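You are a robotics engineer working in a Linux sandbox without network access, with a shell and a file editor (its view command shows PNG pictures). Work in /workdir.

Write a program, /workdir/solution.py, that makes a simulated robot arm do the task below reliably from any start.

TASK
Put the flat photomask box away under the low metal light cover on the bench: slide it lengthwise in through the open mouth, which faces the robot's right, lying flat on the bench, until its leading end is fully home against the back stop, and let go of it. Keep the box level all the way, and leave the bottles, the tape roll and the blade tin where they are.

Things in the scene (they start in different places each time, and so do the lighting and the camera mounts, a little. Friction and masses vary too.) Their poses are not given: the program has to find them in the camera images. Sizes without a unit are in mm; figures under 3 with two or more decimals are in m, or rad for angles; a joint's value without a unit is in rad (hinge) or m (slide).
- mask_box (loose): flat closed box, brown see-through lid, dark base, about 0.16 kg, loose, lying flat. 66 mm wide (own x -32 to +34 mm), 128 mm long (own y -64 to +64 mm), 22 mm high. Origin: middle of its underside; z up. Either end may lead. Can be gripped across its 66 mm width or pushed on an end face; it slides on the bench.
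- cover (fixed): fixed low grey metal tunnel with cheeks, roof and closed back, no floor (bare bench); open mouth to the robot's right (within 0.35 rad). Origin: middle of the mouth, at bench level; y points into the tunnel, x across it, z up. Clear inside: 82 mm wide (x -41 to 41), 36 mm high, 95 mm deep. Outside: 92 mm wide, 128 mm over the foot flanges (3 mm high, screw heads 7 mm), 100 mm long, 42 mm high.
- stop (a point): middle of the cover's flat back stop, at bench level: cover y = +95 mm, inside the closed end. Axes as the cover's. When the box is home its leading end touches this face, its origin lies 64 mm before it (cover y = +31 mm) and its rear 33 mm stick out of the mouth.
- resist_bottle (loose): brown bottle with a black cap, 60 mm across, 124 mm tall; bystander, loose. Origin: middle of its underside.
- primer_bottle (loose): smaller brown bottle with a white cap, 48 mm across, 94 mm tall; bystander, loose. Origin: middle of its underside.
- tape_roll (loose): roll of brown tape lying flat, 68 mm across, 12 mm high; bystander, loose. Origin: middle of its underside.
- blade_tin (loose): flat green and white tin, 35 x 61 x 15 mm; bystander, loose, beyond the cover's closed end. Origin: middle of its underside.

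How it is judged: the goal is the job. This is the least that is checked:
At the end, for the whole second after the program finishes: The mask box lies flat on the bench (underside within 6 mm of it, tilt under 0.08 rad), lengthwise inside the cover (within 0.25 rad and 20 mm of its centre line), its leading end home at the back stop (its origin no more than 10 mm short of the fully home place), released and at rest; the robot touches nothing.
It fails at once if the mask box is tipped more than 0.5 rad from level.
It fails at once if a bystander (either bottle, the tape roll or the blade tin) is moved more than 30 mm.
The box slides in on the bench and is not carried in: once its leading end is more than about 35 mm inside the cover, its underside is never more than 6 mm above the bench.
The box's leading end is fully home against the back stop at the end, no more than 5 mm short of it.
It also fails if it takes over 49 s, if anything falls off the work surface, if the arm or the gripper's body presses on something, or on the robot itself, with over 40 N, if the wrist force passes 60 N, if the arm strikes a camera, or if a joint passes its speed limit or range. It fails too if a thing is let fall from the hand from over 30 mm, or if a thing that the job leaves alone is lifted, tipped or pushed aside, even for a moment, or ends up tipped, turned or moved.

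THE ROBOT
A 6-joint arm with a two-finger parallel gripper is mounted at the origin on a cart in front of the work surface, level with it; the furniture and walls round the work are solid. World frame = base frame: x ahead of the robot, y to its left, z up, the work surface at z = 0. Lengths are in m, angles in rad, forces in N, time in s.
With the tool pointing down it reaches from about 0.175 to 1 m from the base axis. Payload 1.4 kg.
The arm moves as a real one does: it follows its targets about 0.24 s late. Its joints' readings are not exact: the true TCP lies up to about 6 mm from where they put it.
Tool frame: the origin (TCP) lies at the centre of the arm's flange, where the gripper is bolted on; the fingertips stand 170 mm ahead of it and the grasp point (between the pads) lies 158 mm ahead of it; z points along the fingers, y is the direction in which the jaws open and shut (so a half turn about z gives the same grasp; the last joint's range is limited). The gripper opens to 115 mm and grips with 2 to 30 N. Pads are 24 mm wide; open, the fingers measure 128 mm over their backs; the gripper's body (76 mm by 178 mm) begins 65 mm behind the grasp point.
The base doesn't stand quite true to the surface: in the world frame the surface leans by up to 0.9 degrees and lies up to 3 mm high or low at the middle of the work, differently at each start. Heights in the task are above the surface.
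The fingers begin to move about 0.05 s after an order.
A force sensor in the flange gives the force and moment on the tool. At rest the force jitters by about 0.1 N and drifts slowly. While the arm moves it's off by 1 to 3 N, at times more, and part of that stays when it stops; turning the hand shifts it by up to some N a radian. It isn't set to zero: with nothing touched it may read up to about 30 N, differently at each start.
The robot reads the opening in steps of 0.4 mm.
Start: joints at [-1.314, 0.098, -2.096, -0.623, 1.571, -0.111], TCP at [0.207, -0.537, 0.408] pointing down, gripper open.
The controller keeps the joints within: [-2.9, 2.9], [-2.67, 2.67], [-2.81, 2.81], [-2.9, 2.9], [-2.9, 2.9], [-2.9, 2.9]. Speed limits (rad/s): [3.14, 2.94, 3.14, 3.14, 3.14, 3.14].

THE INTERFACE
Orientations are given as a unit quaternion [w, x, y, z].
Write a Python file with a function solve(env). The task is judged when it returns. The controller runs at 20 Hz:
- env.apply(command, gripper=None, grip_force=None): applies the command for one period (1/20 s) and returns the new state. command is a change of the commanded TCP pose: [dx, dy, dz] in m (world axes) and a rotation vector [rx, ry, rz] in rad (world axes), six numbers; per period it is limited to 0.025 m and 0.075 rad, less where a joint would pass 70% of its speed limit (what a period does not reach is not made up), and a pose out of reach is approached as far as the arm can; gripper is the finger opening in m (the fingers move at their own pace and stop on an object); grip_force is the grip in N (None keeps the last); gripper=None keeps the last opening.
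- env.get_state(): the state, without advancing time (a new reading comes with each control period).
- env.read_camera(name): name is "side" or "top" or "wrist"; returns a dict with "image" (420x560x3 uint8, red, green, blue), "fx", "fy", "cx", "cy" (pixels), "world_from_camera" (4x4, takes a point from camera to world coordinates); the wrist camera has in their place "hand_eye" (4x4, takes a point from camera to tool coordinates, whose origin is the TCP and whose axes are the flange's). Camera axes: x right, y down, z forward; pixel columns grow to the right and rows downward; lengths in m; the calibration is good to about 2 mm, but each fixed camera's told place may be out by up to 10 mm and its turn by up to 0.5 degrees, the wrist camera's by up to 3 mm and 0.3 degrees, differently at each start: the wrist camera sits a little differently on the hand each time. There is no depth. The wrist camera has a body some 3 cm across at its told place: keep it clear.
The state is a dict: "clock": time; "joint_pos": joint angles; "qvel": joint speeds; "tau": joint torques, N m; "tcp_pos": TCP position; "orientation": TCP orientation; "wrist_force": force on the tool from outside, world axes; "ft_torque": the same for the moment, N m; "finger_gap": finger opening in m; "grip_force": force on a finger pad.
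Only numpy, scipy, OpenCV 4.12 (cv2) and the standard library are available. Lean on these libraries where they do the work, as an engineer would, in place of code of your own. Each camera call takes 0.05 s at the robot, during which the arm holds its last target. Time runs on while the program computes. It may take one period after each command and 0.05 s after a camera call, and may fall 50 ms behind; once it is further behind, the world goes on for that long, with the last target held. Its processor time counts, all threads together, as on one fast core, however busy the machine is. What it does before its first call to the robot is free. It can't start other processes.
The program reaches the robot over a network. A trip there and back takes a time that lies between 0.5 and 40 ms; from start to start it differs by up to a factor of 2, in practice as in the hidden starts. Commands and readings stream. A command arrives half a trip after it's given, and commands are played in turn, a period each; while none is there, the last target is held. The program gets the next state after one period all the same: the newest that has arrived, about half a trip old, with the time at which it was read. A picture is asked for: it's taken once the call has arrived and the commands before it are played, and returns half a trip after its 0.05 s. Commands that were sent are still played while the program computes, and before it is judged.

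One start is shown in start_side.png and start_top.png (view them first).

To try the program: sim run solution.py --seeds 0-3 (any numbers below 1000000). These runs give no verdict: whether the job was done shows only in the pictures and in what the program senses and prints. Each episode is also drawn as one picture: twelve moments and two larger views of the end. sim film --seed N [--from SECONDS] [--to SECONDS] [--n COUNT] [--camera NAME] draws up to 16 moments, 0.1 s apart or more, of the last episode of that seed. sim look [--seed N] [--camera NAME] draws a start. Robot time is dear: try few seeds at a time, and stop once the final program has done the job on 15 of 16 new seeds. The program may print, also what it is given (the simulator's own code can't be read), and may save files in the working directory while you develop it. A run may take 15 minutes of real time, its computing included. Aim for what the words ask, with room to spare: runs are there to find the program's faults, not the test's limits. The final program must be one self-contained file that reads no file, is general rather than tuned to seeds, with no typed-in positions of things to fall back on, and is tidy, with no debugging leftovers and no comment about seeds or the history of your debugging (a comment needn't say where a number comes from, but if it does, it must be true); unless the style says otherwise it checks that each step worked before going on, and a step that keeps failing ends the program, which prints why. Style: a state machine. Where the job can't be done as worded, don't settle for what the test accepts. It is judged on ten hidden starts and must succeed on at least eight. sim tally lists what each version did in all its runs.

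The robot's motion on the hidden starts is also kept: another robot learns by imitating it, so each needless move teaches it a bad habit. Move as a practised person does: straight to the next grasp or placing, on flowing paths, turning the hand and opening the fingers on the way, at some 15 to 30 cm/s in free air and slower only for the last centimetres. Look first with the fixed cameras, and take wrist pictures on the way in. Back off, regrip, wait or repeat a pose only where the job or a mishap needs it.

View /workdir/start_side.png

View /workdir/start_top.png

```bash
cd /workdir; ls -la; sim --help; sim run --help; sim look --help; sim film --help; nproc; python3 -c "import cv2,scipy,numpy;print(cv2.__version__,scipy.__version__,numpy.__version__)"
```

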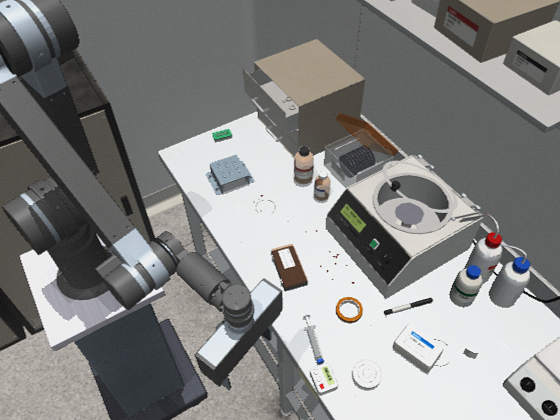

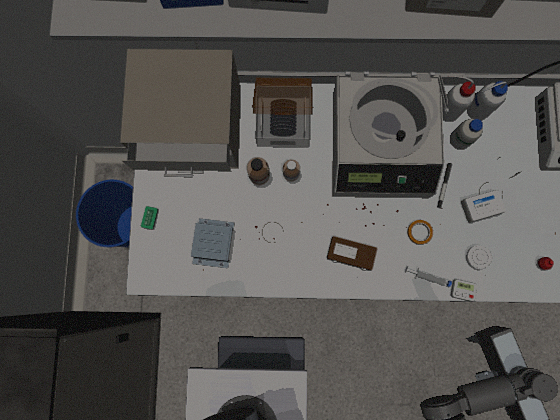

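```text
total 816
drwxr-xr-x  3 agent agent   4096 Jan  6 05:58 .
drwxr-xr-x 23 root  root    4096 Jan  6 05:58 ..
drwxr-xr-x  2 agent agent   4096 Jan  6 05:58 pics
-rw-r--r--  1 agent agent 406239 Jan  1  1970 start_side.png
-rw-r--r--  1 agent agent 412270 Jan  1  1970 start_top.png
usage: sim [-h] {run,look,film,tally} ...

positional arguments:
  {run,look,film,tally}

options:
  -h, --help            show this help message and exit
usage: sim run [-h] [--seeds SEEDS] [--film] program

positional arguments:
  program

options:
  -h, --help     show this help message and exit
  --seeds SEEDS
  --film
usage: sim look [-h] [--seed SEED] [--camera CAMERA]

options:
  -h, --help       show this help message and exit
  --seed SEED
  --camera CAMERA
usage: sim film [-h] [--seed SEED] [--from START] [--to STOP] [--n N]
                [--camera CAMERA]

options:
  -h, --help       show this help message and exit
  --seed SEED
  --from START
  --to STOP
  --n N
  --camera CAMERA
4
4.12.0 1.16.1 2.3.5
```

```bash
cd /workdir; for s in 1 2 3; do sim look --seed $s; done; sim look --seed 1 --camera wrist; ls pics; sim tally
```

```text
picture: /workdir/pics/look_1.png
picture: /workdir/pics/look_2.png
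picture: /workdir/pics/look_3.png
picture: /workdir/pics/look_4.png
look_1.png
look_2.png
look_3.png
look_4.png
no runs yet
```

View /workdir/pics/look_1.png

View /workdir/pics/look_2.png

View /workdir/pics/look_3.png

View /workdir/pics/look_4.png

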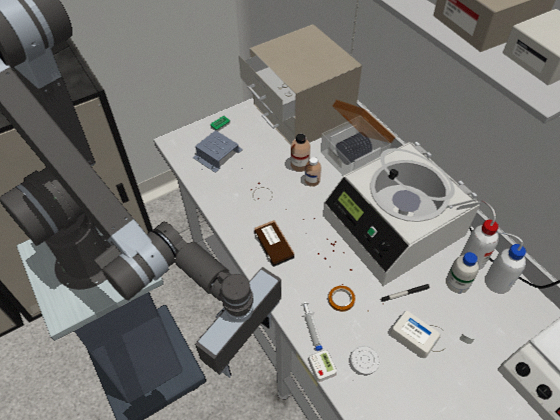

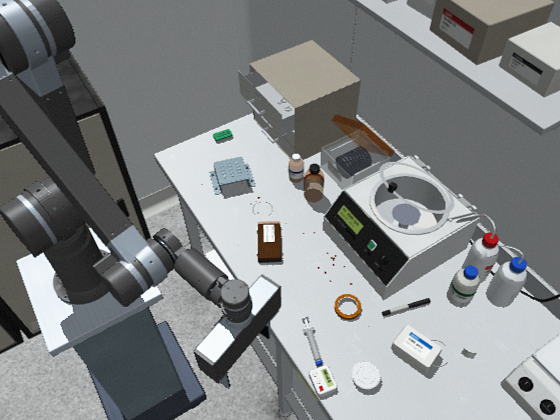

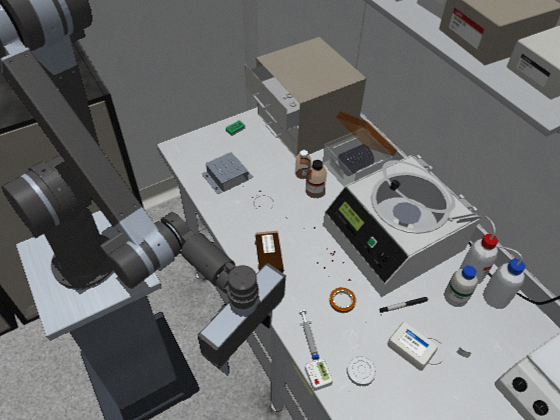

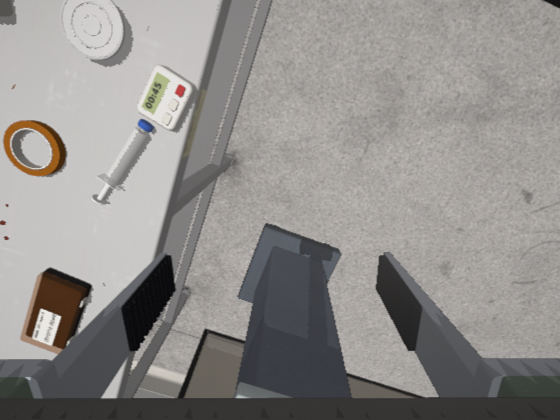

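```bash
cd /workdir; mkdir -p data; cat > probe.py <<'E'
import numpy as np, pickle, time, os
def solve(env):
    d={n:env.read_camera(n) for n in ("top","side","wrist")}
    d['state']=env.get_state()
    k=len([f for f in os.listdir('/workdir/data') if f.startswith('start')])
    pickle.dump(d,open('/workdir/data/start_%d.pkl'%int(time.time()*1000%1e8),'wb'))
    np.set_printoptions(precision=4,suppress=True)
    for n in ("top","side","wrist"):
        print(n,{k:v for k,v in d[n].items() if k!='image'})
    print(d['state'])
E
sim run probe.py --seeds 0-1; ls data pics; for s in 4 5 6 7 8 9 10 11 12 13 14 15; do sim look --seed $s --camera top; done
```

```text
seed 0: ran (1.46 s)
  peaks (forces smoothed over 0.04 s; joint_speed as a share of its limit): {'wrist_N': 0.02, 'joint_speed': 0.0}
  printed:
    top {'fx': 484.11541105875335, 'fy': 484.11541105875335, 'cx': 279.26270481810946, 'cy': 212.31983190482688, 'world_from_camera': array([[-0.0002, -0.9895,  0.1445,  0.3878],
           [-1.    ,  0.0012,  0.0064, -0.0838],
           [-0.0065, -0.1445, -0.9895,  1.3414],
           [ 0.    ,  0.    ,  0.    ,  1.    ]])}
    side {'fx': 515.0991565921785, 'fy': 515.0991565921785, 'cx': 281.054986212456, 'cy': 195.35081949950438, 'world_from_camera': array([[ 0.8338, -0.4324,  0.3432,  0.0416],
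           [-0.5515, -0.6244,  0.5532, -0.9249],
           [-0.025 , -0.6505, -0.7591,  1.1675],
           [ 0.    ,  0.    ,  0.    ,  1.    ]])}
    wrist {'fx': 295.6721229225581, 'fy': 295.6721229225581, 'cx': 285.00440810464795, 'cy': 209.6129218695626, 'hand_eye': array([[-0.0002, -0.9517, -0.307 ,  0.0848],
           [ 1.    , -0.0002, -0.0002,  0.004 ],
           [ 0.0001, -0.307 ,  0.9517,  0.0202],
           [ 0.    ,  0.    ,  0.    ,  1.    ]])}
    {'clock': 0.1583, 'joint_pos': array([-1.3144,  0.0986, -2.0957, -0.6224,  1.5708, -0.1114]), 'qvel': array([-0.0008, -0.0009,  0.0003, -0.0005,  0.0009,  0.0002]), 'tau': array([ -0.09  , -17.5117,  15.2575,  -2.2961,  -0.0407,  -0.    ]), 'tcp_pos': array([ 0.2068, -0.5366,  0.4079]), 'orientation': array([-0.0004,  0.8245, -0.5659, -0.0004]), 'wrist_force': array([  8.8323,  17.6829, -29.6455]), 'ft_torque': array([ 0.5554, -0.0257,  0.1681]), 'grip_force': 0.0, 'finger_gap': 0.114985}
seed 1: ran (1.45 s)
  peaks (forces smoothed over 0.04 s; joint_speed as a share of its limit): {'wrist_N': 0.03, 'joint_speed': 0.0}
  printed:
    top {'fx': 484.11541105875335, 'fy': 484.11541105875335, 'cx': 279.26270481810946, 'cy': 212.31983190482688, 'world_from_camera': array([[-0.019 , -0.9939,  0.1084,  0.3989],
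           [-0.9998,  0.0186, -0.0048, -0.0807],
           [ 0.0028, -0.1084, -0.9941,  1.333 ],
           [ 0.    ,  0.    ,  0.    ,  1.    ]])}
    side {'fx': 515.0991565921785, 'fy': 515.0991565921785, 'cx': 281.054986212456, 'cy': 195.35081949950438, 'world_from_camera': array([[ 0.8418, -0.4336,  0.3215,  0.0739],
           [-0.5394, -0.6562,  0.5277, -0.9096],
           [-0.0178, -0.6176, -0.7863,  1.202 ],
           [ 0.    ,  0.    ,  0.    ,  1.    ]])}
    wrist {'fx': 295.6721229225581, 'fy': 295.6721229225581, 'cx': 285.00440810464795, 'cy': 209.6129218695626, 'hand_eye': array([[-0.0002, -0.9517, -0.307 ,  0.0848],
           [ 1.    , -0.0002, -0.0002,  0.004 ],
           [ 0.0001, -0.307 ,  0.9517,  0.0203],
           [ 0.    ,  0.    ,  0.    ,  1.    ]])}
    {'clock': 0.15, 'joint_pos': array([-1.3144,  0.0979, -2.0972, -0.6224,  1.5708, -0.1114]), 'qvel': array([ 0.    ,  0.0006,  0.    , -0.0003,  0.001 , -0.0001]), 'tau': array([  0.2218, -21.0829,  14.0566,  -2.2484,   0.0502,  -0.0518]), 'tcp_pos': array([ 0.2066, -0.5361,  0.4075]), 'orientation': array([-0.0006,  0.8245, -0.5659, -0.0007]), 'wrist_force': array([  2.8111, -16.6378,  -7.5741]), 'ft_torque': array([ 0.0385, -0.006 ,  0.029 ]), 'grip_force': 0.0, 'finger_gap': 0.114985}
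2 run
data:
start_15210845.pkl
start_15212399.pkl

pics:
look_1.png
look_2.png
look_3.png
look_4.png
picture: /workdir/pics/look_5.png
picture: /workdir/pics/look_6.png
picture: /workdir/pics/look_7.png
picture: /workdir/pics/look_8.png
picture: /workdir/pics/look_9.png
picture: /workdir/pics/look_10.png
picture: /workdir/pics/look_11.png
picture: /workdir/pics/look_12.png
picture: /workdir/pics/look_13.png
picture: /workdir/pics/look_14.png
picture: /workdir/pics/look_15.png
picture: /workdir/pics/look_16.png
```

```bash
cd /workdir; cat > m.py <<'E'
import cv2,numpy as np
t=[cv2.resize(cv2.imread(f'pics/look_{i}.png')[140:310,120:450],None,fx=1.8,fy=1.8,interpolation=cv2.INTER_CUBIC) for i in range(5,17)]
cv2.imwrite('m.png',np.vstack([np.hstack(t[i:i+3]) for i in range(0,12,3)]))
E
python3 m.py
```

View /workdir/m.png

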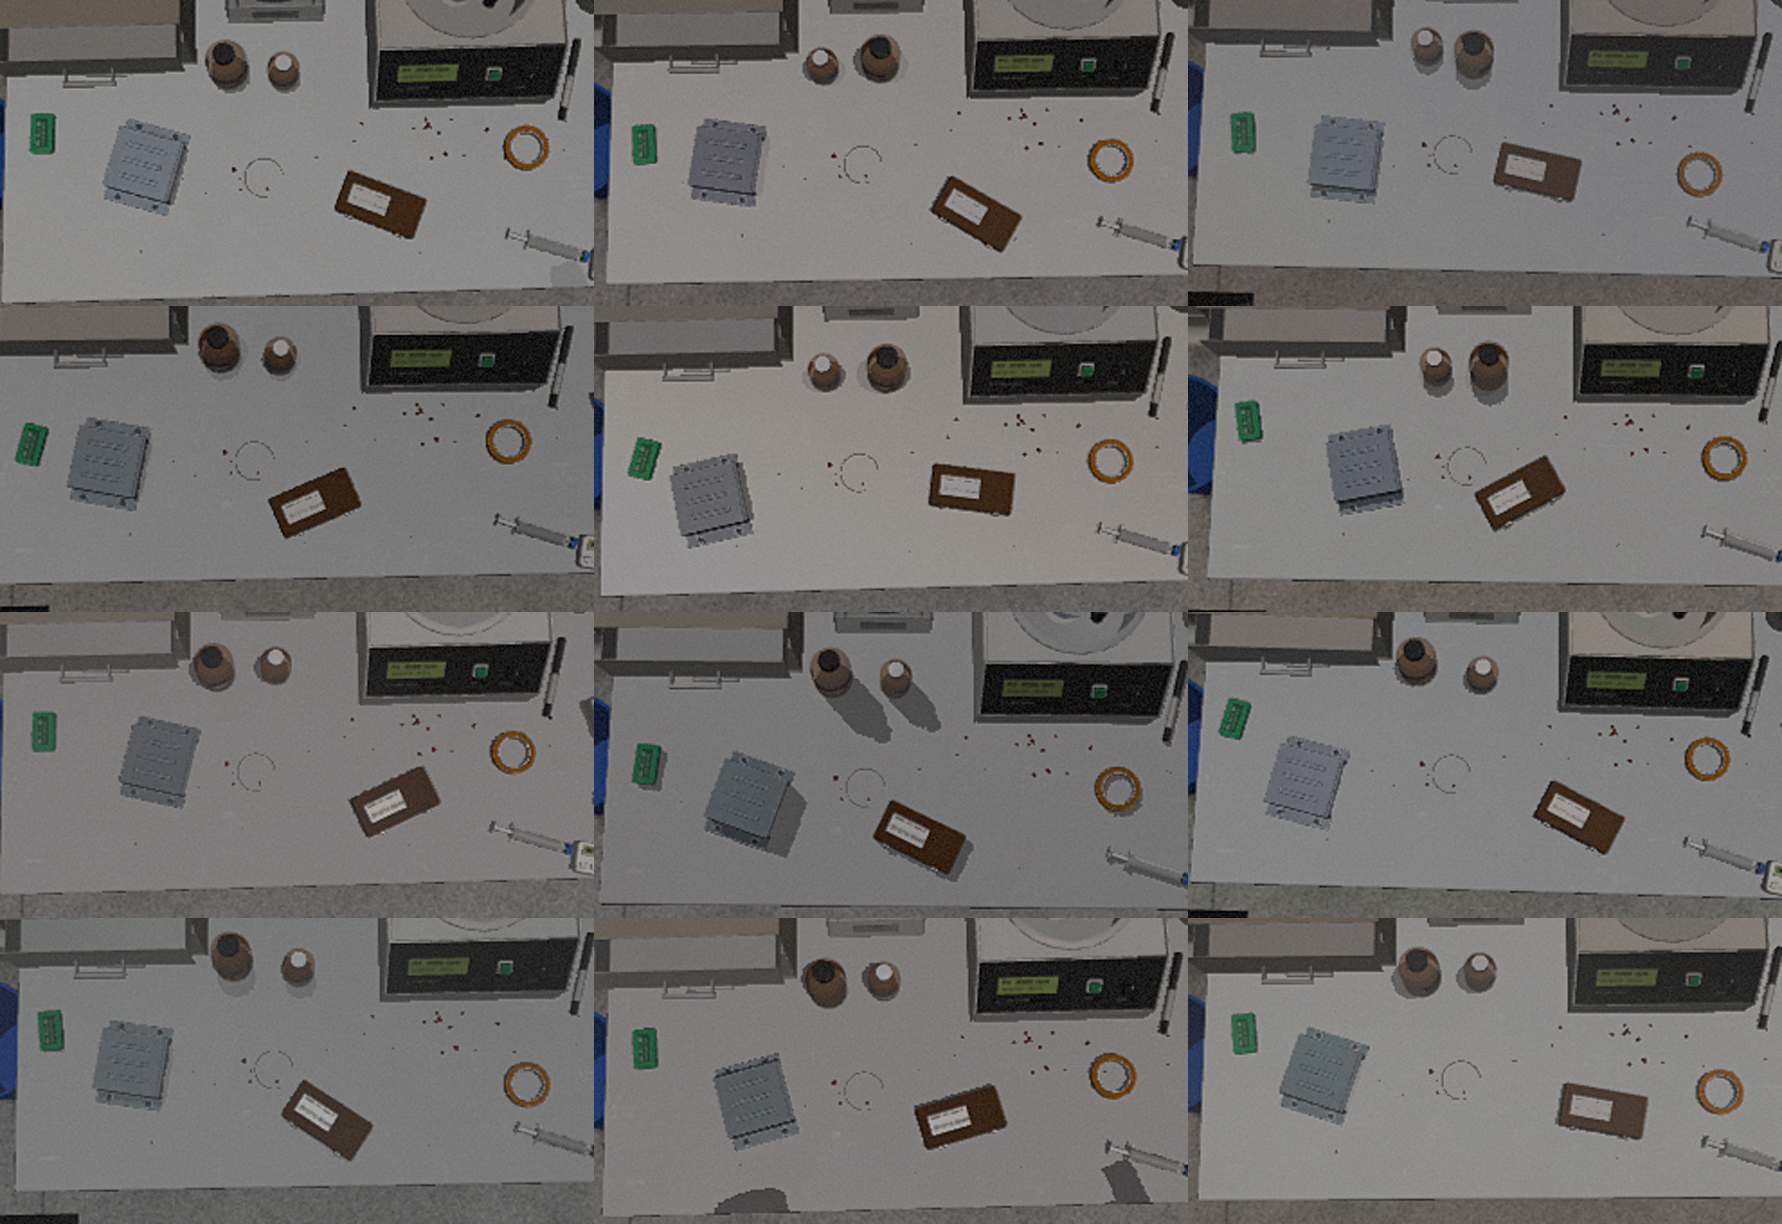

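```bash
cd /workdir; rm data/*; cat > probe.py <<'E'
import numpy as np, pickle, time, os
def solve(env):
    d={n:env.read_camera(n) for n in ("top","side","wrist")}
    d['state']=env.get_state()
    n='start_%d.pkl'%int(abs(d['top']['world_from_camera'][0,3])*1e8%1e6)
    pickle.dump(d,open('/workdir/data/'+n,'wb'))
    print(n)
E
sim run probe.py --seeds 0-23 | grep -E "^seed|pkl" | paste - - | awk '{gsub(":","",$2); print "mv data/"$NF" data/s"$2".pkl"}' | sh; ls data
cat > m.py <<'E'
import cv2,numpy as np,pickle
def ortho(c,z,x0=0.3,x1=0.65,y0=-0.05,y1=0.3,r=0.0012):
    T=np.linalg.inv(c['world_from_camera'])
    X,Y=np.meshgrid(np.arange(x1,x0,-r),np.arange(y1,y0,-r),indexing='ij')
    P=np.stack([X,Y,X*0+z],-1)@T[:3,:3].T+T[:3,3]
    return cv2.remap(c['image'],(P[...,0]/P[...,2]*c['fx']+c['cx']).astype('f4'),(P[...,1]/P[...,2]*c['fy']+c['cy']).astype('f4'),cv2.INTER_CUBIC)[...,::-1]
t=[]
for s in range(12):
    d=pickle.load(open(f'data/s{s}.pkl','rb'))
    t+= [ortho(d['top'],.02),ortho(d['side'],.02)]
cv2.imwrite('m.png',np.vstack([np.hstack(t[i:i+6]) for i in range(0,24,6)]))
E
python3 m.py
```

View /workdir/m.png

```text
s0.pkl
s1.pkl
s10.pkl
s11.pkl
s12.pkl
s13.pkl
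s14.pkl
s15.pkl
s16.pkl
s17.pkl
s18.pkl
s19.pkl
s2.pkl
s20.pkl
s21.pkl
s22.pkl
s23.pkl
s3.pkl
s4.pkl
s5.pkl
s6.pkl
s7.pkl
s8.pkl
s9.pkl
```

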